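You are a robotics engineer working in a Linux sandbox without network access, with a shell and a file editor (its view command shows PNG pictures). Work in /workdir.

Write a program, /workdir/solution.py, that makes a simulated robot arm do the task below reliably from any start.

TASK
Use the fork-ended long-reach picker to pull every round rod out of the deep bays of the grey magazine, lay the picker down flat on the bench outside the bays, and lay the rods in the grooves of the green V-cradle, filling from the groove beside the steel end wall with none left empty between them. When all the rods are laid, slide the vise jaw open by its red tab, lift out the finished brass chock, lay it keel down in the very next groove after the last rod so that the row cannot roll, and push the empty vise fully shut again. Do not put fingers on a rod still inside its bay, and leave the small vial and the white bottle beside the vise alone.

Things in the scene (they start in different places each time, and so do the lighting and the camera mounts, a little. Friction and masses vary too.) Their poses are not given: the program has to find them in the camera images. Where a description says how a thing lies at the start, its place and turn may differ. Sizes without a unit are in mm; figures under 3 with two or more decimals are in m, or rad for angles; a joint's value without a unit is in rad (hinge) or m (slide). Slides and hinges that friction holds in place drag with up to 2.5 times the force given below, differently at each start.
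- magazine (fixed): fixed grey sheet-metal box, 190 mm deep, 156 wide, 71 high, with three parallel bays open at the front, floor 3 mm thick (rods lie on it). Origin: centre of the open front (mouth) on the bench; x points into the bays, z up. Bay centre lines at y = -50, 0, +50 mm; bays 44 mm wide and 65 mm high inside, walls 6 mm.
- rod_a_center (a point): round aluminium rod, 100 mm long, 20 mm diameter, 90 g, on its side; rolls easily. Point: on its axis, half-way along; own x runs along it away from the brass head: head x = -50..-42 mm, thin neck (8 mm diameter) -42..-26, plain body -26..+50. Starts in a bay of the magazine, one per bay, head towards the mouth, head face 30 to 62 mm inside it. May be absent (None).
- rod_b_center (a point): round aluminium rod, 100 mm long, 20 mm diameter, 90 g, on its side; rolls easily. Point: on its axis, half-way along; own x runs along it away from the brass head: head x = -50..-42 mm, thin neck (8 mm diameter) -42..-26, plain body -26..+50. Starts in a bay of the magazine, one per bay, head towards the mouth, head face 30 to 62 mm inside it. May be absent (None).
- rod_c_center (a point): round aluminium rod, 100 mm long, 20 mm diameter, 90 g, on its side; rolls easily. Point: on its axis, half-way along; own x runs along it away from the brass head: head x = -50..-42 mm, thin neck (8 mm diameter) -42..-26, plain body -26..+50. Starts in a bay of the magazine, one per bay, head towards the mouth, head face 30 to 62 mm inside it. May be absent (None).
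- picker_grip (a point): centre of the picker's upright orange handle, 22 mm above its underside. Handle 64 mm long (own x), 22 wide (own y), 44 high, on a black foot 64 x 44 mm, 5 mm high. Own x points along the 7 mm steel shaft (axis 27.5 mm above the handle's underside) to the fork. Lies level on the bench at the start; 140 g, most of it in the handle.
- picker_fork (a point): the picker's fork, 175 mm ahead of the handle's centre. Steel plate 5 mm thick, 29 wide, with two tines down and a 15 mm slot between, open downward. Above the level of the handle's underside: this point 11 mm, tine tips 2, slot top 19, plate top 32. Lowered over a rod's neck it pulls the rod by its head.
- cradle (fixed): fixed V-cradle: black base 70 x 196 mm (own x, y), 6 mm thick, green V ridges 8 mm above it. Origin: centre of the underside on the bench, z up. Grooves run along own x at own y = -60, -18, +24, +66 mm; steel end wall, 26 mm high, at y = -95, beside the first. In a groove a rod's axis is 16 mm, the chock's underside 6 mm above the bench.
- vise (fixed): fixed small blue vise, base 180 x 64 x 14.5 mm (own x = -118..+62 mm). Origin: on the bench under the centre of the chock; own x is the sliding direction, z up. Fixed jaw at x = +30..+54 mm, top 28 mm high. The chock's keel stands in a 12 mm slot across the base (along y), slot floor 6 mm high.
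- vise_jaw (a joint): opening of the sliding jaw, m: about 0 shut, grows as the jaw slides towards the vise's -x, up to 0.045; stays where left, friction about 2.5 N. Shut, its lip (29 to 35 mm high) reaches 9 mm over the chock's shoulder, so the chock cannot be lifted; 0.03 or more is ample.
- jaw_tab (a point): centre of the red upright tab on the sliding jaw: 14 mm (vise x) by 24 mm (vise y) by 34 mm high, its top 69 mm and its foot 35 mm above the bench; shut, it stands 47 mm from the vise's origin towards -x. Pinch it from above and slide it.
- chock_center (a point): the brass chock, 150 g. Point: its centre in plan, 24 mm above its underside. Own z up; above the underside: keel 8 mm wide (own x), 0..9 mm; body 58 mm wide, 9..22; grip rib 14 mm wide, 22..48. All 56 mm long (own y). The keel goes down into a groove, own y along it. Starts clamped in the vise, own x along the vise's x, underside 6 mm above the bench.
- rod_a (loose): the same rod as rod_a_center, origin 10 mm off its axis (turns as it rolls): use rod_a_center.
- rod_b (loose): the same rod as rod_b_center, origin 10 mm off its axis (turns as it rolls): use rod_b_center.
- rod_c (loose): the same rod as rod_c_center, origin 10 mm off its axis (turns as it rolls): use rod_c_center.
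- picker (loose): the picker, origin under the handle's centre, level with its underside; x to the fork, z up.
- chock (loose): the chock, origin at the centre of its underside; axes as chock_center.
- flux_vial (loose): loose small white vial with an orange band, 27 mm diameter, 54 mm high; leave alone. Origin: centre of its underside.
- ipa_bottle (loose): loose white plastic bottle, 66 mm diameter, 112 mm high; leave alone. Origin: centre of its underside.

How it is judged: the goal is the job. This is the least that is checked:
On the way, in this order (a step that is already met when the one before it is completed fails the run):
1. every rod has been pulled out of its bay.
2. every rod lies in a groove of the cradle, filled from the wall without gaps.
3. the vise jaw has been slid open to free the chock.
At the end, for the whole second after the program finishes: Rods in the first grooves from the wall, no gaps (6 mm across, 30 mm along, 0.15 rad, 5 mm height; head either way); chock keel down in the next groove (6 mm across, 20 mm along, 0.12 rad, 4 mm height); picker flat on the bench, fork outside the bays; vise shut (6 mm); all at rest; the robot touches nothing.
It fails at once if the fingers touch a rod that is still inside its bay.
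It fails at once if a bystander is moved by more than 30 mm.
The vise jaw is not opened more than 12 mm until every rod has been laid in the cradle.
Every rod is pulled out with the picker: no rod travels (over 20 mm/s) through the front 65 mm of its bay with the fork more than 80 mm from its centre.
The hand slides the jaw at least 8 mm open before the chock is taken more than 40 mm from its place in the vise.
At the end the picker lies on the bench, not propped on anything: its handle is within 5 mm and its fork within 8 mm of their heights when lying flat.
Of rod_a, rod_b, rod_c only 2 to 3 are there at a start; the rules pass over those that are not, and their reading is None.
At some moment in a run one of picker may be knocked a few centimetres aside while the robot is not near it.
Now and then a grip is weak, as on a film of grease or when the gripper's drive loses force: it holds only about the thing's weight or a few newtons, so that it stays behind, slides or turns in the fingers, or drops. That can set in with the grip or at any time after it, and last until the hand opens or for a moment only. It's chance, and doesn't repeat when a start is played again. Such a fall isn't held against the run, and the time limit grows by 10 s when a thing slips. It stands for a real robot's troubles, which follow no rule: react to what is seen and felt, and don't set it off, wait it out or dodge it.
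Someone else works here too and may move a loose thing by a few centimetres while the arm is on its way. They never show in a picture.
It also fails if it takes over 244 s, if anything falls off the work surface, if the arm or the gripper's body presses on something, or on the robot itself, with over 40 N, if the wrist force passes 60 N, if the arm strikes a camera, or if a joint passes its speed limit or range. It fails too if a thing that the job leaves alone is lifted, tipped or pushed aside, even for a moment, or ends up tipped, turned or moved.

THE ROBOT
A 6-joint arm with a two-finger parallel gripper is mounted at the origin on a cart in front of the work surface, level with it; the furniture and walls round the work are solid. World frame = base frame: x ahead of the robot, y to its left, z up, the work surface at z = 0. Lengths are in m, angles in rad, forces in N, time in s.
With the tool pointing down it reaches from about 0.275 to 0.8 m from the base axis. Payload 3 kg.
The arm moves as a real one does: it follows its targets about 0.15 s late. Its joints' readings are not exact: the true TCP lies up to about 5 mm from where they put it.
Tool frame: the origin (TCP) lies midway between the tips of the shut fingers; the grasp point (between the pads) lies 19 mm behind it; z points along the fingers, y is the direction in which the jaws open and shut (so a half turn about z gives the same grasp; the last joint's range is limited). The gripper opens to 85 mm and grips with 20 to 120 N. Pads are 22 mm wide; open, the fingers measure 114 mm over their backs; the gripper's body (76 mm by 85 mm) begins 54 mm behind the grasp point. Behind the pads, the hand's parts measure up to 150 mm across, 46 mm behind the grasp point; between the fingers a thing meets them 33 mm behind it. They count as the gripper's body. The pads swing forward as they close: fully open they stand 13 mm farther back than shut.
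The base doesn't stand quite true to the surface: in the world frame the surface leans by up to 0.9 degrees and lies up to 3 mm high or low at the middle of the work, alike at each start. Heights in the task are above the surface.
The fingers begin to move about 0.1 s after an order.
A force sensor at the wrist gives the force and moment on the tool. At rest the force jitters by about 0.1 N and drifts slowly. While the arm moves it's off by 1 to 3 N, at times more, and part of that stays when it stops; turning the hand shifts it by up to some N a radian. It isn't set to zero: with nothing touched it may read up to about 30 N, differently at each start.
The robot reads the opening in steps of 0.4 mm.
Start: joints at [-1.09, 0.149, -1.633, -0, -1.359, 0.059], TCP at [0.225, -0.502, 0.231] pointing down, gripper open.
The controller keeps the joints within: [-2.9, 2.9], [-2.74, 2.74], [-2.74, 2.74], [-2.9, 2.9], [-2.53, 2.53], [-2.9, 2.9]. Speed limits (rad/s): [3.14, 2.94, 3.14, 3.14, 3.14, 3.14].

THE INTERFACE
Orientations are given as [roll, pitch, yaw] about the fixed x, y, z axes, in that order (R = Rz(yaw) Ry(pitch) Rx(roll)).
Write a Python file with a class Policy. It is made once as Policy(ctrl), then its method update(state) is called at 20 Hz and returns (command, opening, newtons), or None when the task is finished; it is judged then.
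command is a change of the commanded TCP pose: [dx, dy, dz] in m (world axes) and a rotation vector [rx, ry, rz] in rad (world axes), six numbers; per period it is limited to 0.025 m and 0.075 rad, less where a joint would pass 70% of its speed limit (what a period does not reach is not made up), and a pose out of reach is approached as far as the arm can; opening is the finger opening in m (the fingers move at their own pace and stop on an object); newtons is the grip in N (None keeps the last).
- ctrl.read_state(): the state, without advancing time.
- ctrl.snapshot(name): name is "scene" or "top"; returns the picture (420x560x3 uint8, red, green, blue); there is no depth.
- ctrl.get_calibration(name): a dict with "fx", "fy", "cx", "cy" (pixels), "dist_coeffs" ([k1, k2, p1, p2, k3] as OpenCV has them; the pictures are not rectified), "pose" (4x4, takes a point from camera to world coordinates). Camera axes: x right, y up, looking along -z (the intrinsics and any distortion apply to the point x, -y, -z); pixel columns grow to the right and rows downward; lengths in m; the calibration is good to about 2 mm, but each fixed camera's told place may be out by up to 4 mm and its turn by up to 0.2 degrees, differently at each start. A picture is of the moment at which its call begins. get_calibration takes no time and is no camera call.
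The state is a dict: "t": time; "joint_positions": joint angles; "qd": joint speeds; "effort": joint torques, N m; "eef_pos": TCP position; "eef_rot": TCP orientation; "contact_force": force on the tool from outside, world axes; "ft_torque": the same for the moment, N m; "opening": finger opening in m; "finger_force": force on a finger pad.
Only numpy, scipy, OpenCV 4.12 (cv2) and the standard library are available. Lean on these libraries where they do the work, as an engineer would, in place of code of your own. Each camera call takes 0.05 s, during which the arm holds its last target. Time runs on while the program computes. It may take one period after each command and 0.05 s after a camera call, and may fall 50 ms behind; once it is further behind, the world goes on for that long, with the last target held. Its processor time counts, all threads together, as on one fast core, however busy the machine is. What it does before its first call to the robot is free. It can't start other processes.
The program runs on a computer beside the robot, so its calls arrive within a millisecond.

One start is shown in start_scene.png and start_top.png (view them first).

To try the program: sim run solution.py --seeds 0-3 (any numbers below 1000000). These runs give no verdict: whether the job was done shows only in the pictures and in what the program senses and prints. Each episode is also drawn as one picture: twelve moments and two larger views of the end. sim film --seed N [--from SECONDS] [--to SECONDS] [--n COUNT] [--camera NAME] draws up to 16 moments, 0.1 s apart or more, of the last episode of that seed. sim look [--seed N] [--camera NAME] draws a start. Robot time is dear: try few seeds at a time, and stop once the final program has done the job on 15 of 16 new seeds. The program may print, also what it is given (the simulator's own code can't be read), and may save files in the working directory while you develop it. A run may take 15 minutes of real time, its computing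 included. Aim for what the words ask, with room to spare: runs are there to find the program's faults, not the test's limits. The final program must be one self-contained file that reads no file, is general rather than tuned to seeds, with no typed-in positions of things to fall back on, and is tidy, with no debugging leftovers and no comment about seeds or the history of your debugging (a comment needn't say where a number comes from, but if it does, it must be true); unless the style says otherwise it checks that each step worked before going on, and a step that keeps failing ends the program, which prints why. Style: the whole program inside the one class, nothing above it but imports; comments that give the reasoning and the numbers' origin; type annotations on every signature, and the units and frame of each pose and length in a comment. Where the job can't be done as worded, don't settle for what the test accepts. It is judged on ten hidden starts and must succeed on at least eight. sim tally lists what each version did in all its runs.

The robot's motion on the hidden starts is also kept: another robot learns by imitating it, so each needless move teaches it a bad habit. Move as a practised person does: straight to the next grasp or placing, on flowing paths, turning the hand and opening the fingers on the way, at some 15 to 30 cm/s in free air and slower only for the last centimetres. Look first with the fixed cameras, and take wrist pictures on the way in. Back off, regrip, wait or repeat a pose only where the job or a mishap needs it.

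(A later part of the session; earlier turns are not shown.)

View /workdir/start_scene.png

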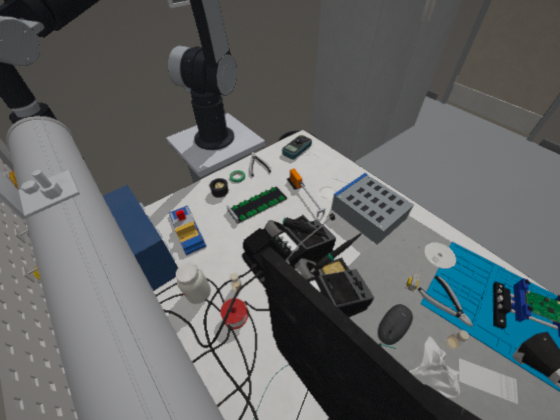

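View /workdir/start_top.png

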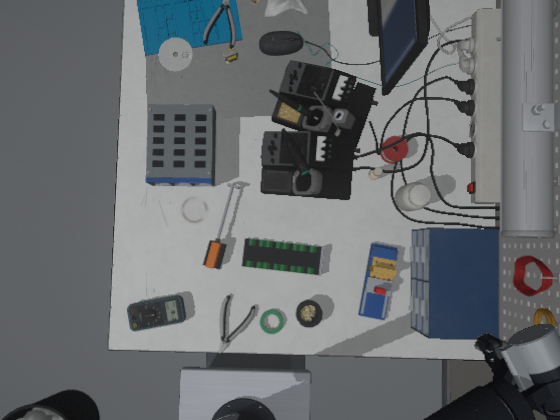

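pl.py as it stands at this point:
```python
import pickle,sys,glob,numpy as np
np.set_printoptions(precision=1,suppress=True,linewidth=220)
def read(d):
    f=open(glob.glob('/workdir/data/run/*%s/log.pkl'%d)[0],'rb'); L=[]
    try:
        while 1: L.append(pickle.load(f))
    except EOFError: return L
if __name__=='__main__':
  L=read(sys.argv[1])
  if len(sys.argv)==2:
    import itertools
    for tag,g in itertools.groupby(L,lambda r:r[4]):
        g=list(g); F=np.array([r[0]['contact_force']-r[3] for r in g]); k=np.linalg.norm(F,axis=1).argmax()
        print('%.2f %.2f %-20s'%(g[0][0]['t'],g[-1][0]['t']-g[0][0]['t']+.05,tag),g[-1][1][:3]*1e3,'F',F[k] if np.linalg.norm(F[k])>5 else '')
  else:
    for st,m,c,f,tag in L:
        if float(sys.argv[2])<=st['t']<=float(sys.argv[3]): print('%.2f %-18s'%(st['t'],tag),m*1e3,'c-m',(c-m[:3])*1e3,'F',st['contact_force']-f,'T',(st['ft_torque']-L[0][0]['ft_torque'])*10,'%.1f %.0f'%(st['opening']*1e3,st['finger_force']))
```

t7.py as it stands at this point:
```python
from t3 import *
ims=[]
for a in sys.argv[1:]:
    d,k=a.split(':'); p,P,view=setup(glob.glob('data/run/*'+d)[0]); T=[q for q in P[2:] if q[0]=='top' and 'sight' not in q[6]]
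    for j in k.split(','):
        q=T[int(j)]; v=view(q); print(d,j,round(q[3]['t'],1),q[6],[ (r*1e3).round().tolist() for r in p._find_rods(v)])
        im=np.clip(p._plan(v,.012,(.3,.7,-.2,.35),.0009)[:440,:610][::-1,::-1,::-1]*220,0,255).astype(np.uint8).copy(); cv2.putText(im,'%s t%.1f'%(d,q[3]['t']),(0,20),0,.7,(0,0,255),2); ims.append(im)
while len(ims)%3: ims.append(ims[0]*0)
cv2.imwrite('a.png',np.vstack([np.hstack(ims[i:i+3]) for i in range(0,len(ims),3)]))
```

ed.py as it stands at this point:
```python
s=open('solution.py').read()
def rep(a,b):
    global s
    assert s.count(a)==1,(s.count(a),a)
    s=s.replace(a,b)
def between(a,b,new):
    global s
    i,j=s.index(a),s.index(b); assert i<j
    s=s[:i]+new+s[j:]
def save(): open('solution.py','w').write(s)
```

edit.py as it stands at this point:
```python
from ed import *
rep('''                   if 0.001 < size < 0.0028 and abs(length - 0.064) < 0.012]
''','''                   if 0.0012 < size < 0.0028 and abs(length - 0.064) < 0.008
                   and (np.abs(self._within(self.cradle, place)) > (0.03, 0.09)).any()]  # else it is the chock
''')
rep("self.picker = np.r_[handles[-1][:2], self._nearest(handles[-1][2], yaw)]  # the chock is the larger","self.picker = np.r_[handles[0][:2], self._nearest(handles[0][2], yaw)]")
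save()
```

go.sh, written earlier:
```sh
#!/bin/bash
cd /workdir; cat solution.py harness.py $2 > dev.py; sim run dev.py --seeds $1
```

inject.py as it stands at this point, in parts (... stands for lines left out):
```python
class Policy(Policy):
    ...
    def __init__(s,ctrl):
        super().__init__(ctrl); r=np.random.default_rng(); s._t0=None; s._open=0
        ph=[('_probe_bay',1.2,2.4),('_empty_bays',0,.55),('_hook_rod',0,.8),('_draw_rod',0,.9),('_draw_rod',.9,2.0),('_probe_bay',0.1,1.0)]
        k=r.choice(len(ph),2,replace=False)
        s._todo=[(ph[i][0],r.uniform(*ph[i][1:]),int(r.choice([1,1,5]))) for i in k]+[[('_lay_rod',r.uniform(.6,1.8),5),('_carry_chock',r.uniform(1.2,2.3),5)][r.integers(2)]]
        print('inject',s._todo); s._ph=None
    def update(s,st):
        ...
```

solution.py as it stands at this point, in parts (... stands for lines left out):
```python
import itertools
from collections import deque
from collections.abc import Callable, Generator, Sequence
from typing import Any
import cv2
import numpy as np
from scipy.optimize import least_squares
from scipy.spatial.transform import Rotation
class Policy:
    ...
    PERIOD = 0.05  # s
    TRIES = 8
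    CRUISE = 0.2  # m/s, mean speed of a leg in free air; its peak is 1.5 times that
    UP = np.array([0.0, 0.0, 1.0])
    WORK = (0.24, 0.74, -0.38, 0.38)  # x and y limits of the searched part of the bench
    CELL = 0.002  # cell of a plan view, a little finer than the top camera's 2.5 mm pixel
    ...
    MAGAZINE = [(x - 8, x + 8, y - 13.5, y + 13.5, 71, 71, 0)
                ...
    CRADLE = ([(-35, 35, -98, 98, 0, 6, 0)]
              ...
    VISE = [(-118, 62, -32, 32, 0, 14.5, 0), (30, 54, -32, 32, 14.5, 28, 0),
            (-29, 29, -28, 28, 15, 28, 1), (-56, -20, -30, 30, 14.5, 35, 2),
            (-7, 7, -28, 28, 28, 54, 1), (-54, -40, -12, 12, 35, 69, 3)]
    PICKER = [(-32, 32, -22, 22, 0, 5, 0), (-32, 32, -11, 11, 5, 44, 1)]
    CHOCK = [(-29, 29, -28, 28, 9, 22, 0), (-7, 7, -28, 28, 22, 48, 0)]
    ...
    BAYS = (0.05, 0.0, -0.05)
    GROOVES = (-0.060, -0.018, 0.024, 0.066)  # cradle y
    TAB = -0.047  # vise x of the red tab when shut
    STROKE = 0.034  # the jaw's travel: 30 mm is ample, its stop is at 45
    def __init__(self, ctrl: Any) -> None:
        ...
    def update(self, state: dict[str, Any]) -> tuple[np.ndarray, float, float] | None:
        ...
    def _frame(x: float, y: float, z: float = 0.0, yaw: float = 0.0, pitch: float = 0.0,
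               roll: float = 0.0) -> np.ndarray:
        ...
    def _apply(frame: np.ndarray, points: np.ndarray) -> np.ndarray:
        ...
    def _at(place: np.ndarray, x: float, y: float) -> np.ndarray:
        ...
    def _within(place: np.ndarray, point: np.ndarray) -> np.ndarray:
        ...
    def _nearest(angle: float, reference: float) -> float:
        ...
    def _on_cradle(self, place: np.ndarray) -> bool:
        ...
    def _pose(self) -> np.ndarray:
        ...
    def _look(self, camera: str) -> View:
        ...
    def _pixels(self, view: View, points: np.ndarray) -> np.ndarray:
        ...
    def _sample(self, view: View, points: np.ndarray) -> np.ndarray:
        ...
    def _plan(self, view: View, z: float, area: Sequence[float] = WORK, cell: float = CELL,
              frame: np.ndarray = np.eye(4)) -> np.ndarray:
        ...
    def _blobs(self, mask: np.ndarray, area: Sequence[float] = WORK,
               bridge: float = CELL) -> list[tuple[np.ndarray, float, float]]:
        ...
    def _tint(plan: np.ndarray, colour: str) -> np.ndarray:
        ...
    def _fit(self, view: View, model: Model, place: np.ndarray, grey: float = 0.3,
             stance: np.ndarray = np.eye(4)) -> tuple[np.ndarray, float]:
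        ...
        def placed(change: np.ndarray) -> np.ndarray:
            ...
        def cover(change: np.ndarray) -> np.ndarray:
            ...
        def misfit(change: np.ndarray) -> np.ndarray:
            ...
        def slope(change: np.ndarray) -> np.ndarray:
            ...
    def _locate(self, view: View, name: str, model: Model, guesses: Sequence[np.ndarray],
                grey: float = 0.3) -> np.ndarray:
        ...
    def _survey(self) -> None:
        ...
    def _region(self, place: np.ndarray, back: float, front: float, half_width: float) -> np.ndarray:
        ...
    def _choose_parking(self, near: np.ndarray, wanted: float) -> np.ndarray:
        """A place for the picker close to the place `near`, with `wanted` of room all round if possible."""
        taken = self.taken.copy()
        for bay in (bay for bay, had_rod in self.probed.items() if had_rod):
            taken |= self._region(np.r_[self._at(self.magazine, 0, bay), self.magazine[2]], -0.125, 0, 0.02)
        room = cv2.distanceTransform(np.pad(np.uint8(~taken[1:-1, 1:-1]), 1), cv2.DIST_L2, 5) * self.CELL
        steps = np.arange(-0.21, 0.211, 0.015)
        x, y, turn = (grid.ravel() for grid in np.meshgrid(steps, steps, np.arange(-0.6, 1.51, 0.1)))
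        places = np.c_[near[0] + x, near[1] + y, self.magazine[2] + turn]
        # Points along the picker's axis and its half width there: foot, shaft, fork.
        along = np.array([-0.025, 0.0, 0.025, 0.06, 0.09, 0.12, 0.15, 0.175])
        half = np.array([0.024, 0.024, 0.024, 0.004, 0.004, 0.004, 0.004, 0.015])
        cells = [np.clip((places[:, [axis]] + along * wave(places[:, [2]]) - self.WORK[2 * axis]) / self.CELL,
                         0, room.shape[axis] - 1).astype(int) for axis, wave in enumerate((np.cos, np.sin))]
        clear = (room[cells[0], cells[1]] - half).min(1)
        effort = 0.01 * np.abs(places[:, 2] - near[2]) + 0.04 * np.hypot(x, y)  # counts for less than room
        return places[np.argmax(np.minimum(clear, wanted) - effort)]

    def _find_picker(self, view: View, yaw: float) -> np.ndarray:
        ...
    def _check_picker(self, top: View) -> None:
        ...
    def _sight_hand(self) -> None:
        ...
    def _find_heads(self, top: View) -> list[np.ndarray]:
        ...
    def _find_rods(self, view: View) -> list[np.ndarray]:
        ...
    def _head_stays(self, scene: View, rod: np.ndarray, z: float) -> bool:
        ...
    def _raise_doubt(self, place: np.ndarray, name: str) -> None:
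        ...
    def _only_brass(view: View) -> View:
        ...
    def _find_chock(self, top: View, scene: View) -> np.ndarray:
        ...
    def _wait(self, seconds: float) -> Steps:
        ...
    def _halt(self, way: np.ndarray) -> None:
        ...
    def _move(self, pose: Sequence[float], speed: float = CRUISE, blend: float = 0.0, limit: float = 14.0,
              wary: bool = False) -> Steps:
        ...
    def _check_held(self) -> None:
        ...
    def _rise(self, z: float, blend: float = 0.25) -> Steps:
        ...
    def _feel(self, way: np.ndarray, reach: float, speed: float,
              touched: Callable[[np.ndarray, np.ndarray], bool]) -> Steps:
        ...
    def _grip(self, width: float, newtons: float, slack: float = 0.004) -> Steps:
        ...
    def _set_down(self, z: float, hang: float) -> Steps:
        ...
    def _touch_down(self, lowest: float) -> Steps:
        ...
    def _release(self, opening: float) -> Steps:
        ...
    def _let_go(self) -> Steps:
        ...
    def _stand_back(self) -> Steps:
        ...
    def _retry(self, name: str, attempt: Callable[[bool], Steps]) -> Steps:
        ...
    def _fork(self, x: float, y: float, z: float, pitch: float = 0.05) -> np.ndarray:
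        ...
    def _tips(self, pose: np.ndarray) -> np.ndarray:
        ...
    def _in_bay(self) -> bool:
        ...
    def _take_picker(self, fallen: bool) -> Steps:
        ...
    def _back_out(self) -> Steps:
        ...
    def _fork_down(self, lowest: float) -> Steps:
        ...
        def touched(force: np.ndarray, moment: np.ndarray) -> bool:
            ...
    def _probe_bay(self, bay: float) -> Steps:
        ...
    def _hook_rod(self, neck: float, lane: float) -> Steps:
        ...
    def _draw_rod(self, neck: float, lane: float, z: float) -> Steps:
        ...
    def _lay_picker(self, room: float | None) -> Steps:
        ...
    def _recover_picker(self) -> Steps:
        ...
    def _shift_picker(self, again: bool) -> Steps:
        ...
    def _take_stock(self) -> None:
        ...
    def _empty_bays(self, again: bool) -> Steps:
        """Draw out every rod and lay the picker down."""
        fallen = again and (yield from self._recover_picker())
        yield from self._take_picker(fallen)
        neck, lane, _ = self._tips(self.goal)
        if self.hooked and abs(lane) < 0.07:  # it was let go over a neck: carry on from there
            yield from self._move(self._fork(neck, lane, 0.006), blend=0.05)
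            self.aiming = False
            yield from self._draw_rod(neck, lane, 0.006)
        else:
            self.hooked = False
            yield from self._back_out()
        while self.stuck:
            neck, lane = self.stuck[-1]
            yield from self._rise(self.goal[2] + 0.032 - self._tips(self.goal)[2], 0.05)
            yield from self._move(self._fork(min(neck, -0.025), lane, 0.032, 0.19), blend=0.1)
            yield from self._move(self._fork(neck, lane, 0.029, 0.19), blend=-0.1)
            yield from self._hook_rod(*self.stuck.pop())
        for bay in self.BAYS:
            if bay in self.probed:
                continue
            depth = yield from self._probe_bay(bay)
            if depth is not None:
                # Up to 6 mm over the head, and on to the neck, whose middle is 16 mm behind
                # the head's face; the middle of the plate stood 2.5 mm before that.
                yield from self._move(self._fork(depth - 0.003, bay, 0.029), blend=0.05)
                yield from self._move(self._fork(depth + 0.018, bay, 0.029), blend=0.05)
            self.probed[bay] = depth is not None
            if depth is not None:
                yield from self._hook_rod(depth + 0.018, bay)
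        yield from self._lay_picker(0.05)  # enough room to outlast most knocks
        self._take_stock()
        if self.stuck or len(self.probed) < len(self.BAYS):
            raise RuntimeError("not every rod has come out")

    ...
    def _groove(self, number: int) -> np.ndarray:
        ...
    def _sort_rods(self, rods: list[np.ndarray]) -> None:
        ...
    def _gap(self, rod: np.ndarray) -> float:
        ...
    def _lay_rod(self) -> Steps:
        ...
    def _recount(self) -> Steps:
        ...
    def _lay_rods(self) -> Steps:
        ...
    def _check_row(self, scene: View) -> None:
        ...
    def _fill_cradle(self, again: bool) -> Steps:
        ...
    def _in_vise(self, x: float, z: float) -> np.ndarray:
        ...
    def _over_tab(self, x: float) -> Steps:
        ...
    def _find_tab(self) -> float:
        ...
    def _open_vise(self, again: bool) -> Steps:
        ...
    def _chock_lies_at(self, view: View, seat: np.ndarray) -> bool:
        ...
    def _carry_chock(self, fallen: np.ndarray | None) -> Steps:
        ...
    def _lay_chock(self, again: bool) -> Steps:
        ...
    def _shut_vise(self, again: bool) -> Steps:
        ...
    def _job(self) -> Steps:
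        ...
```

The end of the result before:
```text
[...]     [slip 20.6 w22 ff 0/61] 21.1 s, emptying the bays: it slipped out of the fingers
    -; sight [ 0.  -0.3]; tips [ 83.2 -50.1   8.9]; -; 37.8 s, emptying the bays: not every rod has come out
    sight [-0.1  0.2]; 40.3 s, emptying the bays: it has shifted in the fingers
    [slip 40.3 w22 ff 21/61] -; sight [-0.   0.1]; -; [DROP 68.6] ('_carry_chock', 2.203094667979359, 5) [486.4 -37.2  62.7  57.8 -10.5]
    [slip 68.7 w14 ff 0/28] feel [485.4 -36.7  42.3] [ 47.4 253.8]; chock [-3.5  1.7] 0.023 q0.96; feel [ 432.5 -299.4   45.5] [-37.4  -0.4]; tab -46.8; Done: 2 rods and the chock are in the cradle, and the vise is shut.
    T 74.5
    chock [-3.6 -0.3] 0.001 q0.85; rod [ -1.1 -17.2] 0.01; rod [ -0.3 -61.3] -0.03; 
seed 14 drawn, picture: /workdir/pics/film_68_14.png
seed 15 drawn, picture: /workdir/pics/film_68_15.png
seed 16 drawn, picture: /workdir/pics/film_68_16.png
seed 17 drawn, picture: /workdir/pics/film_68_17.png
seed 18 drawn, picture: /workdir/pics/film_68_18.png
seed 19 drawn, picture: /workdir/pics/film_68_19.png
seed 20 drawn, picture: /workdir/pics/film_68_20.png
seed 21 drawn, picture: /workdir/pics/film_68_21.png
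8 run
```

```bash
cd /workdir && python3 pl.py 5720630068 | awk '$1>15 && $1<30' | cut -c1-120; echo; python3 pl.py 4393873986899 | awk '$1>15 && $1<30' | cut -c1-120;  echo; python3 pl.py 2351061098 | awk '$1>15 && $1<30 || $1>55' | cut -c1-120; echo;  python3 pl.py 9447117602 | awk '$1>19 && $1<50' | cut -c1-120; python3 t7.py 5720630068:0,1 4393873986899:0 2351061098:0,1,-1
```

View /workdir/a.png

```text
15.50 0.95 _draw_rod:774        [504.7 271.6  32. ] F 
16.45 0.70 _draw_rod:775        [396.1 288.9  48.3] F 
17.15 0.15 _draw_rod:776        [384.2 291.3  49.4] F 
17.30 0.05 _draw_rod:777        [382.8 291.8  49.6] F 
17.35 0.20 _let_go:637          [382.3 292.1  49.5] F 
17.55 0.15 _let_go:638          [382.5 292.2  49.9] F 
17.70 0.30 _stand_back:643      [382.8 292.5  52.6] F 
18.00 1.55 _stand_back:644      [299.3  22.6 133.6] F 
19.55 0.40 _stand_back:645      [291.4   1.1 132.2] F 
19.95 1.35 _take_picker:682     [357.4 226.6  94.1] F 
21.30 0.50 _take_picker:693     [377.4 292.7  62. ] F 
21.80 3.20 _take_picker:694     [377.1 297.7  10.7] F 
25.00 0.50 _take_picker:695     [377.2 297.7  10.6] F 
25.50 0.25 _empty_bays:850      [377.4 298.   10.5] F [ 2.2 -1.   5.8]
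25.75 0.40 _draw_rod:775        [374.7 294.6  32.3] F 
26.15 0.15 _draw_rod:776        [378.5 294.8  43.6] F 
26.30 0.25 _draw_rod:777        [379.4 293.   46.3] F 
26.55 0.50 _probe_bay:737       [405.  276.5  64.1] F 
27.05 0.40 _probe_bay:738       [459.3 231.1  40.4] F 
27.45 0.30 _probe_bay:742       [469.6 228.5  25.2] F 
27.75 0.70 _probe_bay:743       [531.9 220.5  26.2] F 
28.45 1.25 _probe_bay:745       [574.7 213.9  26. ] F 
29.70 0.35 _fork_down:724       [574.1 213.4  22.2] F 

15.20 0.95 _draw_rod:774        [466.2 160.4  32.1] F 
16.15 0.65 _draw_rod:775        [362.2 169.2  47.5] F 
16.80 0.20 _let_go:637          [348.4 170.3  49.1] F 
17.00 0.15 _let_go:638          [352.4 172.2  49.4] F 
17.15 0.35 _stand_back:643      [354.1 169.3  52.6] F 
17.50 1.00 _stand_back:644      [300.2  21.5 131.7] F 
18.50 0.40 _stand_back:645      [290.8   0.2 131.5] F 
18.90 0.75 _take_picker:682     [328.2  83.5 106.6] F 
19.65 0.50 _take_picker:693     [364.8 162.   63.1] F 
20.15 3.20 _take_picker:694     [364.8 167.4  10.7] F 
23.35 0.50 _take_picker:695     [365.  167.5  10.7] F [-3.8 -2.2  4.7]
23.85 0.25 _empty_bays:850      [365.  167.7  10.6] F [-0.8  0.5 15.7]
24.10 0.25 _draw_rod:775        [363.5 175.1  21. ] F [11.1 -0.5 -4. ]
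24.35 0.10 _lay_picker:790      [362.6 176.4  26.5] F [22.3 -2.7 -3.2]
24.45 1.40 _set_down:611        [365.2 175.7  12. ] F [19.6 -4.1  2.3]
25.85 0.20 _lay_picker:792      [365.2 175.6  10.9] F [-0.3  1.7 28. ]
26.05 0.50 _recover_picker:808  [360.9 173.4  39.1] F 
26.55 0.10 _take_picker:682     [361.7 174.1  56.7] F 
26.65 0.85 _take_picker:693     [365.6 175.9  25.5] F 
27.50 0.50 _take_picker:695     [365.1 175.5  11. ] F [-3.7 -1.8  5.1]
28.00 0.25 _empty_bays:850      [365.2 175.5  10.9] F [-1.   0.  16.9]
28.25 0.30 _draw_rod:775        [362.7 178.2  24.5] F [11.5 -1.4 -4.3]
28.55 0.10 _lay_picker:790      [361.5 179.9  32. ] F [21.7  3.9 -3.1]
28.65 1.80 _set_down:611        [363.8 178.4  11.8] F [18.2  1.9  1.1]

15.27 0.90 _draw_rod:774        [467.9 264.   31.9] F 
16.17 0.70 _draw_rod:775        [354.1 280.1  48. ] F 
16.87 0.15 _draw_rod:776        [341.4 282.   49.2] F 
17.02 0.25 _draw_rod:777        [338.1 282.5  49.7] F 
17.27 0.20 _let_go:637          [337.7 283.   56.7] F 
17.47 0.15 _let_go:638          [334.8 284.3  52.4] F 
17.62 0.30 _stand_back:643      [335.9 282.7  53.1] F 
17.92 1.45 _stand_back:644      [297.3  23.8 133.3] F 
19.37 0.40 _stand_back:645      [291.1   0.7 131.8] F 
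19.77 1.35 _take_picker:682     [351.6 228.7  96.2] F 
21.12 0.50 _take_picker:693     [370.6 298.1  63.1] F 
21.62 3.20 _take_picker:694     [370.  304.7  10.7] F 
24.82 0.50 _take_picker:695     [370.1 304.9  10.7] F [-3.2 -2.7  5.4]
25.32 0.35 _empty_bays:850      [368.6 303.4  10.8] F [-0.8  0.  14.3]
25.67 0.40 _draw_rod:775        [349.8 279.1  24.7] F 
26.07 0.30 _lay_picker:789      [348.4 282.9  33.2] F [-1.2  2.5 44.1]
26.37 0.45 _lay_picker:790      [362.  267.2  72.4] F 
26.82 0.35 _set_down:606        [394.3 223.4  66.1] F 
27.17 3.70 _set_down:611        [395.4 220.5  11.3] F 
55.27 0.30 _lay_rod:928         [531.4 185.3  59.5] F 
55.57 0.50 _lay_rod:932         [535.9 194.7  15. ] F 
56.07 0.40 _lay_rod:933         [534.2 194.4   3.7] F [0.5 0.2 5. ]
56.47 0.35 _lay_rod:937         [533.1 193.9   5.8] F 
56.82 0.30 _lay_rod:939         [530.3 193.1  50.1] F 
57.12 0.50 _lay_rod:940         [489.1 109.5  63.5] F 
57.62 0.20 _let_go:637          [482.7  78.1  64.5] F 
57.82 0.15 _let_go:638          [487.   94.7  66.7] F 
57.97 0.25 _stand_back:643      [485.8  97.6  65. ] F 
58.22 1.15 _stand_back:644      [311.4  12.4 133.4] F 
59.37 0.40 _stand_back:645      [291.8   0.9 132.2] F 
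59.77 0.50 _recount:956         [290.1  -0.3 130.5] F 
60.27 0.65 _take_picker:682     [333.3  40.8 110.6] F 
60.92 0.85 _take_picker:693     [401.4 103.4  27.5] F 
61.77 0.50 _take_picker:695     [400.1 106.4  11.2] F [-5.6 -1.5  6.4]
62.27 0.25 _back_out:714        [400.1 106.2  11.2] F [-0.2 -0.3 17.4]
62.52 0.15 _lay_picker:789      [396.8 106.3  16.9] F 
62.67 0.30 _lay_picker:790      [393.1 106.1  43.4] F 
62.97 0.50 _set_down:609        [423.7  80.9  31.8] F 
63.47 0.05 _lay_picker:790      [424.7  80.5  29. ] F [-16.5   2.1  82.3]

19.26 0.90 _draw_rod:774        [513.  203.5  31.4] F 
20.16 0.70 _draw_rod:775        [400.8 221.5  48. ] F 
20.86 0.15 _draw_rod:776        [388.  223.4  49.2] F 
21.01 0.05 _draw_rod:777        [386.3 223.7  49.4] F 
21.06 0.30 _let_go:636          [386.1 224.2  51.3] F 
21.36 0.20 _let_go:637          [384.3 223.6  56.7] F 
21.56 0.15 _let_go:638          [384.  223.4  56.9] F 
21.71 0.30 _stand_back:643      [384.1 223.6  60. ] F 
22.01 1.25 _stand_back:644      [302.7  22.8 134.2] F 
23.26 0.40 _stand_back:645      [291.8   0.9 132.7] F 
23.66 1.00 _take_picker:682     [364.8 134.4  99.2] F 
24.66 0.50 _take_picker:693     [403.6 202.6  61.7] F 
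25.16 3.20 _take_picker:694     [404.7 209.6  10.7] F 
28.36 0.50 _take_picker:695     [404.9 209.6  10.7] F [-4.3 -2.4  4.8]
28.86 0.35 _empty_bays:850      [403.8 207.5  10.8] F [ 1.3  2.9 19.4]
29.21 0.40 _draw_rod:775        [387.2 185.3  28.2] F 
29.61 0.15 _draw_rod:776        [379.5 187.1  41.1] F 
29.76 0.25 _draw_rod:777        [377.5 186.3  45.9] F 
30.01 0.45 _probe_bay:737       [397.5 181.   62.4] F 
30.46 0.40 _probe_bay:738       [463.1 163.7  40.7] F 
30.86 0.30 _probe_bay:742       [473.5 161.2  25.6] F 
31.16 0.70 _probe_bay:743       [535.9 153.5  26.3] F 
31.86 0.60 _probe_bay:745       [566.2 149.   26.3] F 
32.46 0.30 _empty_bays:869      [567.1 148.5  26.6] F [-6.   1.   1.1]
32.76 0.30 _empty_bays:870      [565.7 148.3  45.9] F 
33.06 0.95 _fork_down:724       [586.2 146.4  25.5] F 
34.01 0.90 _draw_rod:774        [507.9 154.2  30.9] F 
34.91 0.70 _draw_rod:775        [394.2 172.2  47.6] F 
35.61 0.15 _draw_rod:776        [381.7 174.2  48.8] F 
35.76 0.25 _draw_rod:777        [378.5 174.7  49.4] F 
36.01 0.10 _lay_picker:789      [375.6 175.3  53.7] F 
36.11 0.55 _lay_picker:790      [396.7 210.4  75.5] F 
36.66 0.95 _set_down:609        [424.7 264.7  14.5] F 
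37.61 0.20 _lay_picker:792      [424.3 264.4  12.2] F 
37.81 0.55 _recover_picker:808  [419.8 261.7  43.6] F 
38.36 0.10 _take_picker:682     [420.6 262.5  61.2] F 
38.46 0.85 _take_picker:693     [424.1 263.9  24.3] F 
39.31 0.50 _take_picker:695     [424.3 263.9  10.8] F [-3.1 -2.8  5.1]
39.81 0.25 _back_out:714        [424.2 264.3  10.8] F [ 2.1 -2.7 13.8]
40.06 0.20 _empty_bays:858      [420.5 261.9  19.6] F 
40.26 0.05 _empty_bays:859      [419.8 261.5  24.3] F 
40.31 0.10 _lay_picker:790      [421.1 262.6  34.1] F 
40.41 2.40 _set_down:611        [419.9 262.    8.8] F 
42.81 0.20 _lay_picker:792      [419.9 262.    8.6] F 
43.01 0.55 _recover_picker:808  [415.8 258.5  40.7] F 
43.56 0.10 _take_picker:682     [416.9 259.   58.8] F 
43.66 0.85 _take_picker:693     [420.2 260.7  24.3] F 
44.51 0.50 _take_picker:695     [420.5 260.7  10.8] F [-4.2 -3.   4.6]
45.01 0.25 _back_out:714        [420.6 260.8  10.7] F [-0.  0. 16.]
45.26 0.20 _empty_bays:858      [416.9 258.4  19.5] F 
45.46 0.45 _empty_bays:859      [426.3 250.6  56.9] F 
45.91 0.30 _empty_bays:860      [441.9 222.8  76. ] F 
46.21 0.95 _fork_down:724       [442.1 217.8  49. ] F 
47.16 0.65 _draw_rod:775        [401.8 221.5  47.9] F 
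47.81 0.15 _draw_rod:776        [388.9 224.6  49. ] F 
47.96 0.25 _draw_rod:777        [386.4 225.9  49.4] F 
48.21 0.10 _lay_picker:789      [385.1 226.8  53.4] F 
48.31 0.35 _lay_picker:790      [387.5 229.7  71.7] F 
48.66 0.95 _set_down:609        [416.9 271.8  15.1] F 
49.61 0.20 _lay_picker:792      [416.4 271.4  12.5] F 
49.81 0.35 _lay_rod:921         [415.2 270.5  14.5] F 
5720630068 0 19.9 _look/_recover_picker/_empty_bays []
5720630068 1 36.6 _look/_take_stock/_empty_bays [[583.0, 255.0, -266.0]]
4393873986899 0 18.9 _look/_recover_picker/_empty_bays [[572.0, 171.0, 274.0]]
2351061098 0 19.8 _look/_recover_picker/_empty_bays [[565.0, 245.0, -182.0]]
2351061098 1 47.1 _look/_take_stock/_empty_bays [[534.0, 194.0, -246.0], [548.0, 251.0, -188.0], [528.0, 154.0, -138.0]]
2351061098 -1 60.3 _look/_recount/_fill_cradle [[452.0, -182.0, -3.0], [481.0, 58.0, -161.0], [548.0, 250.0, -226.0]]
```

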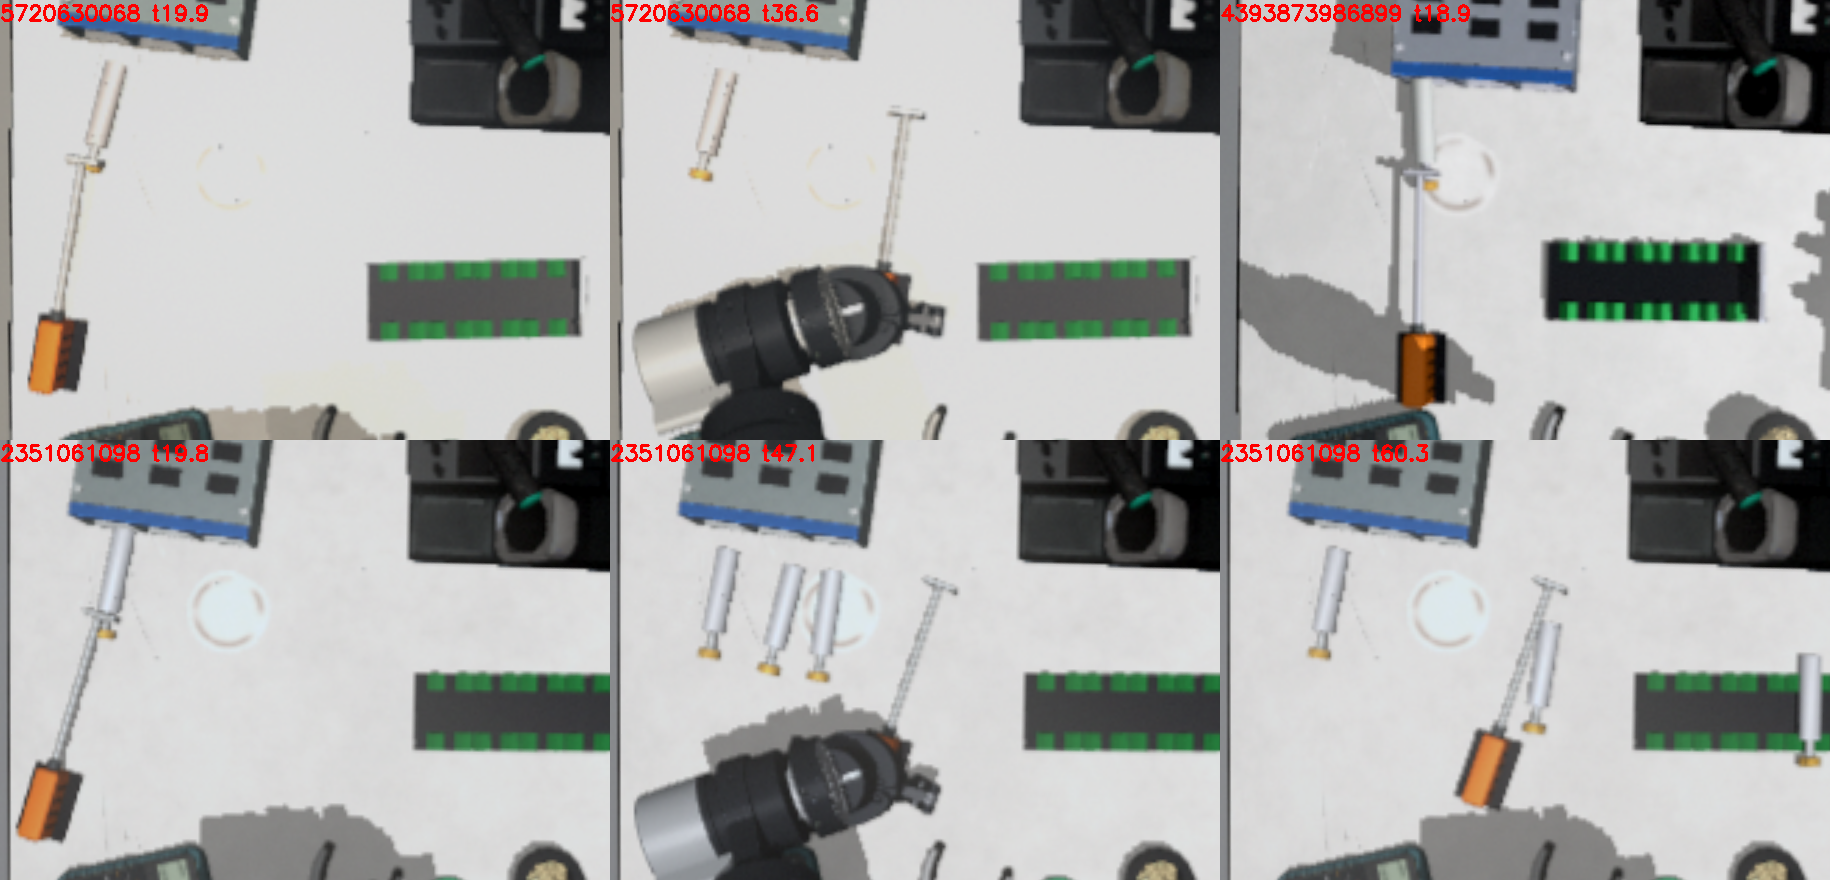

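```bash
cd /workdir && cat > edit.py <<'E'
from ed import *
between('''        neck, lane, _ = self._tips(self.goal)
        if self.hooked''','''        while self.stuck:''','''        neck, lane, _ = self._tips(self.goal)
        untrue = fallen and (self.hooked or self._in_bay())
        if self.hooked and abs(lane) < 0.07:  # it was let go over a neck: tip it up about the fork and carry on
            self.aiming, hand = False, self.goal[[0, 1, 3]]
            yield from self._move([*self._at(hand, 0.005, 0), self.goal[2] + 0.038, hand[2], 0.2], blend=-0.1)
            yield from self._draw_rod(neck, lane, 0.006)
        else:
            self.hooked = False
            yield from self._back_out()
        if untrue:
            raise RuntimeError("the fork may have lain on a rod, so the picker must be gripped again")
''')
rep('''        room = cv2.distanceTransform(''','''        for rod in self._find_rods(self._look("top")):  # one may have rolled out of its lane
            taken |= self._region(rod, -0.055, 0.055, 0.015)
        room = cv2.distanceTransform(''')
save()
E
python3 edit.py; python3 pl.py 4823218592 | grep -E "F \[.*[2-9][0-9]\.[0-9]"; python3 pl.py 9447117602 | grep -E "F \[.*[2-9][0-9]\.[0-9]"; python3 pl.py 5144000863 | awk '$1>60' | cut -c1-120
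sed -i "s/k=r.choice(len(ph),2,replace=False)/k=[int(r.choice([0,1,2,5])),int(r.choice([3,4]))]/; s/\[r.integers(2)\]/[int(r.random()<.7)]/" inject.py; ./go.sh 19-26 inject.py
```

```text
41.58 0.40 _lay_rod:933         [482.1 -66.    9.2] F [-24.2 -24.6  26.6]
41.98 0.35 _lay_rod:937         [481.9 -66.   11.2] F [-15.3  -9.1  25.3]
55.53 0.40 _carry_chock:1045    [ 427.4 -238.6   33.9] F [-3.6  2.3 22.2]
63.46 0.80 _open_vise:1019      [ 393.2 -304.3   45.8] F [ 3.3  8.4 23.6]
65.91 0.40 _carry_chock:1045    [ 469.9 -295.3   33.9] F [-2.   2.8 21.7]
69.81 0.20 _carry_chock:1053    [485.2 -36.8  42. ] F [-1.9  5.4 44.1]
60.67 0.20 _open_vise:1022      [ 362.1 -242.1   45.1] F [2.5 0.9 7.7]
60.88 0.30 _carry_chock:1037    [ 362.  -242.5   48.5] F 
61.17 0.50 _carry_chock:1038    [ 391.8 -244.6   87.2] F 
61.67 0.65 _carry_chock:1044    [ 444.6 -238.5   49. ] F 
62.33 0.40 _carry_chock:1045    [ 443.1 -237.3   33.9] F [-3.3  1.8 23.4]
62.73 0.35 _carry_chock:1050    [ 442.3 -236.7   35.8] F [-0.4  0.  10.6]
63.08 0.20 _carry_chock:1051    [ 438.9 -234.9   57.2] F [ 9.1  1.5 -2. ]
63.27 0.30 _let_go:636          [ 442.6 -233.3   69. ] F 
63.58 0.20 _let_go:637          [ 442.7 -233.3   71.3] F 
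63.77 0.15 _let_go:638          [ 440.6 -234.    71.2] F 
63.92 0.20 _stand_back:643      [ 439.7 -234.8   71.2] F 
64.12 1.70 _stand_back:644      [300.2 -13.5 133.7] F 
65.83 0.40 _stand_back:645      [290.9  -0.5 131.5] F 
66.22 0.50 _recount:956         [290.2  -0.1 130.8] F 
66.72 1.56 _carry_chock:1038    [ 416.9 -195.    88. ] F 
68.28 0.65 _carry_chock:1044    [ 445.9 -237.1   48.8] F 
68.93 0.40 _carry_chock:1045    [ 443.3 -236.8   33.8] F [-2.2  1.6 21.7]
69.33 0.35 _carry_chock:1050    [ 442.6 -236.4   35.5] F [ 9.5  0.5 -4.5]
69.68 1.55 _carry_chock:1051    [485.2 -40.   76.8] F [14.8  1.4 -4.9]
71.23 0.80 _set_down:609        [494.4   2.9  37.7] F 
72.03 0.20 _carry_chock:1053    [493.9   3.3  35.3] F 
72.23 0.30 _over_tab:994        [493.8   3.4  35.3] F 
72.53 1.60 _over_tab:996        [ 383.7 -207.3   89.1] F 
74.13 0.51 _shut_vise:1081      [ 364.5 -242.2   73.5] F 
74.64 0.55 _shut_vise:1083      [ 377.3 -242.4   43.8] F [-3.9  1.8 -3.6]
75.19 0.80 _shut_vise:1086      [ 405.7 -239.6   45.5] F [-8.9 -1.6  5.2]
75.99 0.15 _shut_vise:1088      [ 405.7 -239.5   45.4] F [-15.1  -2.9  10.2]
76.14 0.60 _shut_vise:1089      [ 395.6 -237.9   88.3] F [-12.3  -2.    9.6]
76.74 0.20 _shut_vise:1090      [ 397.5 -239.6  108.7] F 
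76.94 1.75 _stand_back:644      [298.4 -14.1 133.1] F 
78.69 0.40 _stand_back:645      [290.8  -0.8 131.2] F 
79.09 0.05                      [290.6  -0.7 131. ] F 
seed 19: ran (79.52 s, 0.32 s of it while the program computed)
  peaks (forces smoothed over 0.04 s; joint_speed as a share of its limit): {'wrist_N': 18.61, 'joint_speed': 0.31}; upsets: ['picker knocked at 46.7 s']
  printed:
    /workdir/data/run/1799224972924532955
    inject [('_probe_bay', 1.3359553746320794, 1), ('_draw_rod', 1.6603380541276418, 5), ('_carry_chock', 2.0255567680160143, 5)]
    sight [2.3 4. ]; sight [-0.1  0.8]; [DROP 6.3] ('_probe_bay', 1.3359553746320794, 1) [ 432.4  268.7   26.  -132.7   51.3]
    6.4 s, emptying the bays: it has shifted in the fingers
    [slip 6.4 w22 ff 0/61] tips [-36.2  44.9  19.4]; sight [0.  0.2]; 11.9 s, emptying the bays: it has shifted in the fingers
    [slip 11.9 w22 ff 53/61] tips [-37.   49.    1.7]; sight [0.  0.1]; tips [87.  49.9  8.6]; -; [DROP 23.4] ('_draw_rod', 1.6603380541276418, 5) [ 343.8  281.5   48.8 -137.6  208.4]
    [slip 23.5 w22 ff 0/61] 23.8 s, emptying the bays: it has shifted in the fingers
    tips [-37.8 -16.   23.5]; sight [ 0.1 -0.2]; tips [85.1 -0.1  8.7]; -; tips [ 85.  -50.2   8.7]; -; [DROP 68.1] ('_carry_chock', 2.0255567680160143, 5) [452.1 -68.4  75.6 -82.6  -0.2]
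    [slip 68.3 w14 ff 0/29] 68.7 s, laying the chock: it slipped out of the fingers
    chock [-11.4   0.9] 0.033 q0.94; feel [ 407.3 -292.3   43.6] [-36.8  -0.9]; tab -45.2; Done: 3 rods and the chock are in the cradle, and the vise is shut.
    T 75.9
    chock [-11.6   0.9] 0.031 q0.94; rod [  0.3 -60.8] -0.00; rod [ 0.  25.1] 0.02; rod [  1.6 -18.4] 0.01; 
seed 20: ran (94.02 s, 1.62 s of it while the program computed)
  peaks (forces smoothed over 0.04 s; joint_speed as a share of its limit): {'wrist_N': 49.25, 'joint_speed': 0.32}; upsets: ['picker was moved 26 mm at 2.4 s']
  printed:
    /workdir/data/run/1799224973360455699
    inject [('_hook_rod', 0.726569057318698, 5), ('_draw_rod', 1.4919473405066461, 1), ('_carry_chock', 1.2043504461266732, 5)]
    sight [-2.9 -3.6]; sight [ 0.5 -0. ]; tips [85.7 49.7  8.4]; [DROP 9.0] ('_hook_rod', 0.726569057318698, 5) [549.8 160.1  30.5 -54.5  45.1]
    tips [104.8  50.1   8.3]; [slip 9.2 w22 ff 0/61] 11.3 s, emptying the bays: it has shifted in the fingers
    tips [-136.9    5.9   17.2]; sight [0. 0.]; -; tips [95.8 -0.1  2.1]; tips [ 80.8 -50.2   8.6]; -; [DROP 26.5] ('_draw_rod', 1.4919473405066461, 1) [357.3  69.1  47.8 -54.9 201.5]
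    [slip 26.7 w22 ff 0/61] tips [-32.8  -0.8  34.5]; [DROP 45.6] ('_carry_chock', 1.2043504461266732, 5) [  452.8  -170.3    75.8 -1097.4    -1. ]
    [slip 45.8 w14 ff 0/28] 46.1 s, laying the chock: it slipped out of the fingers
    chock [0.7 0.4] -0.005 q0.03; chock [-2.3 -1.3] -0.032 q0.02; feel [ 456.1 -122.3   37.2] [ -9.7 122.2]; 52.8 s, laying the chock: the fingers shut to 36 mm, not 14
    chock [ 0.6 -0.1] -0.005 q0.04; chock [0. 0.] 0.000 q0.01; feel [ 456.3 -123.8   37.2] [ -9.4 120.7]; 59.3 s, laying the chock: the fingers shut to 35 mm, not 14
    chock [0.6 0.8] -0.004 q0.03; chock [0. 0.] 0.000 q0.01; feel [ 456.4 -123.8   37.2] [ -9.2 120.7]; 65.9 s, laying the chock: the fingers shut to 35 mm, not 14
    chock [0.7 1.6] 0.001 q0.03; chock [0. 0.] 0.000 q0.00; feel [ 456.4 -124.5   37.2] [ -9.3 120.1]; 72.5 s, laying the chock: the fingers shut to 36 mm, not 14
    chock [0.7 0.9] -0.004 q0.03; chock [-11.1   0.1] -0.038 q0.17; feel [ 456.6 -125.6   37.2] [ -9. 119.]; 79.1 s, laying the chock: the fingers shut to 36 mm, not 14
    chock [0.6 0. ] -0.006 q0.07; chock [-1.2 -0.9] 0.019 q0.00; feel [ 456.7 -126.8   37.2] [ -8.7 117.8]; 85.8 s, laying the chock: the fingers shut to 36 mm, not 14
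    chock [0.8 0.1] -0.003 q0.02; chock [0. 0.] 0.000 q0.01; feel [ 457.1 -128.2   37.2] [ -8.2 116.4]; 92.4 s, laying the chock: the fingers shut to 37 mm, not 14
    Stopped: laying the chock failed 8 times
seed 21: ran (60.44 s, 0.24 s of it while the program computed)
  peaks (forces smoothed over 0.04 s; joint_speed as a share of its limit): {'wrist_N': 28.51, 'joint_speed': 0.29}; upsets: ['picker knocked at 31.5 s']
  printed:
    /workdir/data/run/1799224972977615002
    inject [('_hook_rod', 0.5238761051133224, 1), ('_draw_rod', 0.6905221893735083, 1), ('_carry_chock', 2.2916736531216695, 5)]
    sight [1.7 5.1]; sight [0.6 0.7]; -; tips [95.6 49.9  2.1]; tips [82.7 -0.1  8.6]; [DROP 13.1] ('_hook_rod', 0.5238761051133224, 1) [ 594.5  196.    36.1 -134.5   48.1]
    tips [102.8   0.8  15.2]; [slip 13.2 w22 ff 0/61] 15.3 s, emptying the bays: it has shifted in the fingers
    tips [-99.1  47.3  23.4]; sight [0.  0.2]; tips [ 79.9 -50.    8.5]; -; [DROP 24.8] ('_draw_rod', 0.6905221893735083, 1) [ 528.6  151.2   28.5 -137.7   80.2]
    [slip 24.9 w22 ff 0/61] tips [-76.8  79.9  25.8]; sight [-0.1 -0.1]; [DROP 51.8] ('_carry_chock', 2.2916736531216695, 5) [485.4 -37.   56.5  59.5  -7.7]
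    [slip 52.0 w14 ff 0/28] feel [482.7 -36.7  39.9] [ 44.8 254.1]; chock [-7.7  0.9] 0.029 q0.96; feel [ 432.5 -299.4   45.5] [-37.5  -0.4]; tab -46.8; Done: 2 rods and the chock are in the cradle, and the vise is shut.
    T 57.0
    chock [-8.3 -0.5] 0.000 q0.87; rod [ -0.6 -60.9] -0.03; rod [ -1.6 -17.2] 0.01; 
seed 22: stopped at 57.39 s: the force at the wrist passed 60 N (57.39 s, 0.24 s of it while the program computed)
  peaks (forces smoothed over 0.04 s; joint_speed as a share of its limit): {'wrist_N': 61.44, 'joint_speed': 0.34}
  printed:
    /workdir/data/run/1799224974962789873
    inject [('_probe_bay', 2.3726445276968224, 1), ('_draw_rod', 0.46128007940409627, 1), ('_carry_chock', 2.215745909259656, 5)]
    sight [-1.5 -2.8]; sight [0.3 1.2]; [DROP 7.2] ('_probe_bay', 2.3726445276968224, 1) [527.7 224.7  25.8 -37.9  49.9]
    7.3 s, emptying the bays: it has shifted in the fingers
    [slip 7.3 w22 ff 0/61] tips [-27.9  50.7  20.3]; sight [0.  0.5]; tips [83.  49.9  8.7]; -; [DROP 15.8] ('_draw_rod', 0.46128007940409627, 1) [531.2 218.2  24.2 -38.1  64.1]
    [slip 16.0 w22 ff 0/61] 17.4 s, emptying the bays: it has shifted in the fingers
    tips [-80.7  96.4  20. ]; sight [0.1 0.4]; -; tips [95.7 -0.1  2.1]; tips [ 84.2 -50.1   8.8]; -; [slip 52.4 w14 ff 13/31] 52.8 s, laying the chock: it slipped out of the fingers
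    chock [ 2.2 -0.5] 0.024 q0.73; [DROP 56.9] ('_carry_chock', 2.215745909259656, 5) [ 431.  -102.    75.7   -8.8    0.2]
    [slip 57.1 w14 ff 0/31] 
seed 23: ran (65.24 s, 0.24 s of it while the program computed)
  peaks (forces smoothed over 0.04 s; joint_speed as a share of its limit): {'wrist_N': 56.48, 'joint_speed': 0.47}; upsets: ['picker was moved 27 mm at 2.2 s', 'picker knocked at 40.8 s']
  printed:
    /workdir/data/run/1799225210551688861
    inject [('_probe_bay', 0.35510108442996846, 1), ('_draw_rod', 0.48932847041623184, 1), ('_carry_chock', 1.9330577542259457, 5)]
    sight [ 0.7 -1.9]; [DROP 5.4] ('_probe_bay', 0.35510108442996846, 1) [419.7 117.6  33.4  71.3   5.9]
    5.6 s, emptying the bays: it has shifted in the fingers
    [slip 5.6 w22 ff 0/60] tips [-43.7 -47.7  28.9]; sight [-0.   0.2]; tips [82.4 49.9  8.4]; -; [DROP 14.1] ('_draw_rod', 0.48932847041623184, 1) [ 544.6  262.3   23.7 -138.8   66.9]
    [slip 14.2 w22 ff 0/59] 15.6 s, emptying the bays: it has shifted in the fingers
    tips [-69.7  -5.   20.8]; sight [0.2 0.3]; 21.1 s, emptying the bays: it has shifted in the fingers
    [slip 21.1 w22 ff 50/59] tips [-65.1 -12.9   1.6]; sight [0.  0.1]; tips [83.  -0.   8.7]; -; -; tips [ 95.7 -50.1   2.1]; [DROP 56.4] ('_carry_chock', 1.9330577542259457, 5) [428.5 -77.4  75.5 -43.4   0.3]
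    [slip 56.5 w14 ff 0/30] feel [423.5 -57.4  49.1] [-27.2 258.2]; chock [11.1  1.6] 0.009 q0.90; feel [ 447.4 -315.9   44.2] [-36.6  -1.2]; tab -45.4; Done: 2 rods and the chock are in the cradle, and the vise is shut.
    T 61.6
    chock [11.9 -0.4] 0.015 q0.90; rod [ -2.2 -58.7] 0.03; rod [ -1.8 -18.6] 0.02; 
seed 24: ran (83.28 s, 0.48 s of it while the program computed)
  peaks (forces smoothed over 0.04 s; joint_speed as a share of its limit): {'wrist_N': 22.43, 'joint_speed': 0.44}; upsets: ['picker was moved 35 mm at 2.7 s', 'picker knocked at 50.4 s']
  printed:
    /workdir/data/run/1799225235341324744
    inject [('_empty_bays', 0.0061893752659481, 1), ('_draw_rod', 0.7783637859885727, 5), ('_carry_chock', 2.1729542431634448, 5)]
    sight [-4.9  5.1]; sight [0.3 0.7]; tips [84.9 49.8  8.6]; [DROP 8.2] ('_empty_bays', 0.0061893752659481, 1) [518.2 246.   26.8 -60.1  52. ]
    8.4 s, emptying the bays: it has shifted in the fingers
    [slip 8.4 w22 ff 0/61] tips [-29.4  49.2  19.8]; sight [0.  0.2]; tips [85.9 49.8  8.5]; -; [DROP 16.8] ('_draw_rod', 0.7783637859885727, 5) [473.6 246.7  30.3 -60.5  85.5]
    [slip 17.0 w22 ff 0/61] 17.3 s, emptying the bays: it slipped out of the fingers
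    -; sight [-0.1  0.1]; 27.3 s, emptying the bays: the fork may have lain on a rod, so the picker must be gripped again
    [slip 27.3 w22 ff 59/60] tips [-42.4 -14.2   2.2]; sight [-0.  -0.1]; tips [83.9 -0.   8.7]; -; tips [ 84.  -50.2   8.7]; -; -; [DROP 73.7] ('_carry_chock', 2.1729542431634448, 5) [ 474.9   40.7   72.5 -108.1  -10.8]
    [slip 73.9 w14 ff 0/28] feel [473.2  42.3  50. ] [ 35.1 339.2]; chock [-0.5  1.8] 0.017 q0.94; feel [ 428.3 -303.1   44.6] [-38.9  -1.2]; tab -46.9; Done: 3 rods and the chock are in the cradle, and the vise is shut.
    T 79.7
    chock [-1.5  0.3] 0.003 q0.94; rod [-0.5 24.7] 0.02; rod [ -0.  -18.5] -0.01; rod [ -0.3 -61.1] -0.01; 
seed 25: ran (110.72 s, 1.77 s of it while the program computed)
  peaks (forces smoothed over 0.04 s; joint_speed as a share of its limit): {'wrist_N': 49.79, 'joint_speed': 0.4}
  printed:
    /workdir/data/run/1799225332821036613
    inject [('_probe_bay', 1.4359893589499912, 1), ('_draw_rod', 1.1675721890894903, 1), ('_carry_chock', 1.4127337571534637, 5)]
    sight [-3.6 -1.8]; sight [0.  0.5]; [DROP 6.5] ('_probe_bay', 1.4359893589499912, 1) [475.1 185.8  26.7 -83.7  44.6]
    6.7 s, emptying the bays: it has shifted in the fingers
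    [slip 6.7 w22 ff 0/61] tips [-28.2  49.   19.6]; sight [-0.2  0. ]; tips [84.7 49.9  8.5]; -; [DROP 15.6] ('_draw_rod', 1.1675721890894903, 1) [432.4 188.7  43.2 -84.6 173.6]
    [slip 15.7 w22 ff 0/61] 15.8 s, emptying the bays: it slipped out of the fingers
    -; sight [ 0.  -0.1]; 24.6 s, emptying the bays: the fork may have lain on a rod, so the picker must be gripped again
    [slip 24.6 w22 ff 59/60] tips [-94.5 107.1   1.9]; sight [0.  0.1]; tips [84.1 -0.1  8.7]; -; -; tips [ 95.8 -50.1   2.2]; [DROP 64.0] ('_carry_chock', 1.4127337571534637, 5) [ 394.3 -184.9   75.9 -869.    -4.3]
    [slip 64.1 w14 ff 0/28] 64.5 s, laying the chock: it slipped out of the fingers
    chock [-0.3 -4.6] -0.004 q0.01; chock [-11.2  -2.6] -0.101 q0.19; feel [ 391.5 -144.7   37.1] [ -0.7 127.2]; 70.9 s, laying the chock: the fingers shut to 42 mm, not 14
    chock [-0.4 -4.3] -0.013 q0.01; chock [-9.4  1.4] 0.044 q0.27; feel [ 391.6 -145.7   37.1] [ -0.4 126.3]; 77.3 s, laying the chock: the fingers shut to 43 mm, not 14
    chock [-0.4 -4.3] -0.017 q0.01; chock [-9.8  1.3] 0.001 q0.25; feel [ 391.9 -144.7   37.1] [ -0.2 127.3]; 83.6 s, laying the chock: the fingers shut to 43 mm, not 14
    chock [-0.2 -5. ] -0.014 q0.01; chock [-11.8  -1.4] -0.031 q0.13; feel [ 392.4 -145.8   37.1] [  0.3 126.2]; 90.0 s, laying the chock: the fingers shut to 43 mm, not 14
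    chock [-0.3 -4.9] -0.003 q0.01; chock [-11.8   0.1] -0.087 q0.12; feel [ 392.6 -145.8   37.1] [  0.6 126.2]; 96.4 s, laying the chock: the fingers shut to 43 mm, not 14
    chock [-0.4 -4.8] -0.009 q0.01; chock [-0.2  0. ] 0.012 q0.07; feel [ 393.  -146.2   37.1] [  1.  125.9]; 102.7 s, laying the chock: the fingers shut to 43 mm, not 14
    chock [-0.5 -4.8] -0.011 q0.01; chock [-8.   0.2] 0.052 q0.18; feel [ 393.2 -146.4   37.1] [  1.3 125.6]; 109.1 s, laying the chock: the fingers shut to 43 mm, not 14
    Stopped: laying the chock failed 8 times
seed 26: ran (92.63 s, 0.73 s of it while the program computed)
  peaks (forces smoothed over 0.04 s; joint_speed as a share of its limit): {'wrist_N': 46.25, 'joint_speed': 0.43}; upsets: ['picker knocked at 42.0 s']
  printed:
    /workdir/data/run/1799225350179946308
    inject [('_empty_bays', 0.11025417572978388, 5), ('_draw_rod', 0.8179828013789765, 1), ('_carry_chock', 1.2155283555704977, 5)]
    sight [-3.8  3.4]; sight [0.  0.5]; tips [84.1 50.   8.8]; [DROP 8.0] ('_empty_bays', 0.11025417572978388, 5) [541.8 209.8  26.1 -25.9  52.4]
    8.1 s, emptying the bays: it has shifted in the fingers
    [slip 8.1 w22 ff 0/61] tips [-22.9  45.9  28.2]; sight [ 0.2 -0. ]; tips [85.8 49.9  8.5]; -; [DROP 16.7] ('_draw_rod', 0.8179828013789765, 1) [488.2 207.7  30.4 -27.6  90.8]
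    [slip 16.8 w22 ff 0/61] 17.9 s, emptying the bays: it has shifted in the fingers
    tips [-78.3  96.7  30.3]; sight [0.  0.2]; tips [86.2 -0.1  8.7]; -; tips [ 86.5 -50.3   8.3]; -; [DROP 62.7] ('_carry_chock', 1.2155283555704977, 5) [  404.   -230.2    75.1 -1147.7    -0.2]
    [slip 62.8 w14 ff 0/30] 63.2 s, laying the chock: it slipped out of the fingers
    chock [-0.3 -3.2] 0.015 q0.17; chock [-2.8 -0.2] 0.001 q0.14; feel [ 417.9 -192.    42.7] [ -0.3 124.6]; 69.4 s, laying the chock: the fingers shut to 41 mm, not 14
    chock [-0.5 -3.4] 0.005 q0.15; chock [-3.8 -0. ] 0.005 q0.13; feel [ 401.7 -197.5   45.1] [-15.7 117.2]; [slip 75.6 w14 ff 47/47] feel [404.4 -58.3  37.1] [-30.7 255.5]; chock [-1.1 -0.2] -0.002 q0.95; 81.1 s, laying the chock: a rod is not in its groove
    chock [-2.1 -1.1] -0.008 q0.80; feel [ 366.2 -311.6   45.5] [-36.4  -0.5]; tab -43.6; Done: 3 rods and the chock are in the cradle, and the vise is shut.
    T 88.9
    chock [-2.  -1.2] -0.012 q0.79; rod [ -0.5 -61.9] -0.03; rod [-1.5 25.1] 0.02; rod [ -0.9 -17.9] 0.00; 
seed 19 drawn, picture: /workdir/pics/film_76_19.png
seed 20 drawn, picture: /workdir/pics/film_76_20.png
seed 21 drawn, picture: /workdir/pics/film_76_21.png
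seed 22 drawn, picture: /workdir/pics/film_76_22.png
seed 23 drawn, picture: /workdir/pics/film_76_23.png
seed 24 drawn, picture: /workdir/pics/film_76_24.png
seed 25 drawn, picture: /workdir/pics/film_76_25.png
seed 26 drawn, picture: /workdir/pics/film_76_26.png
8 run
```

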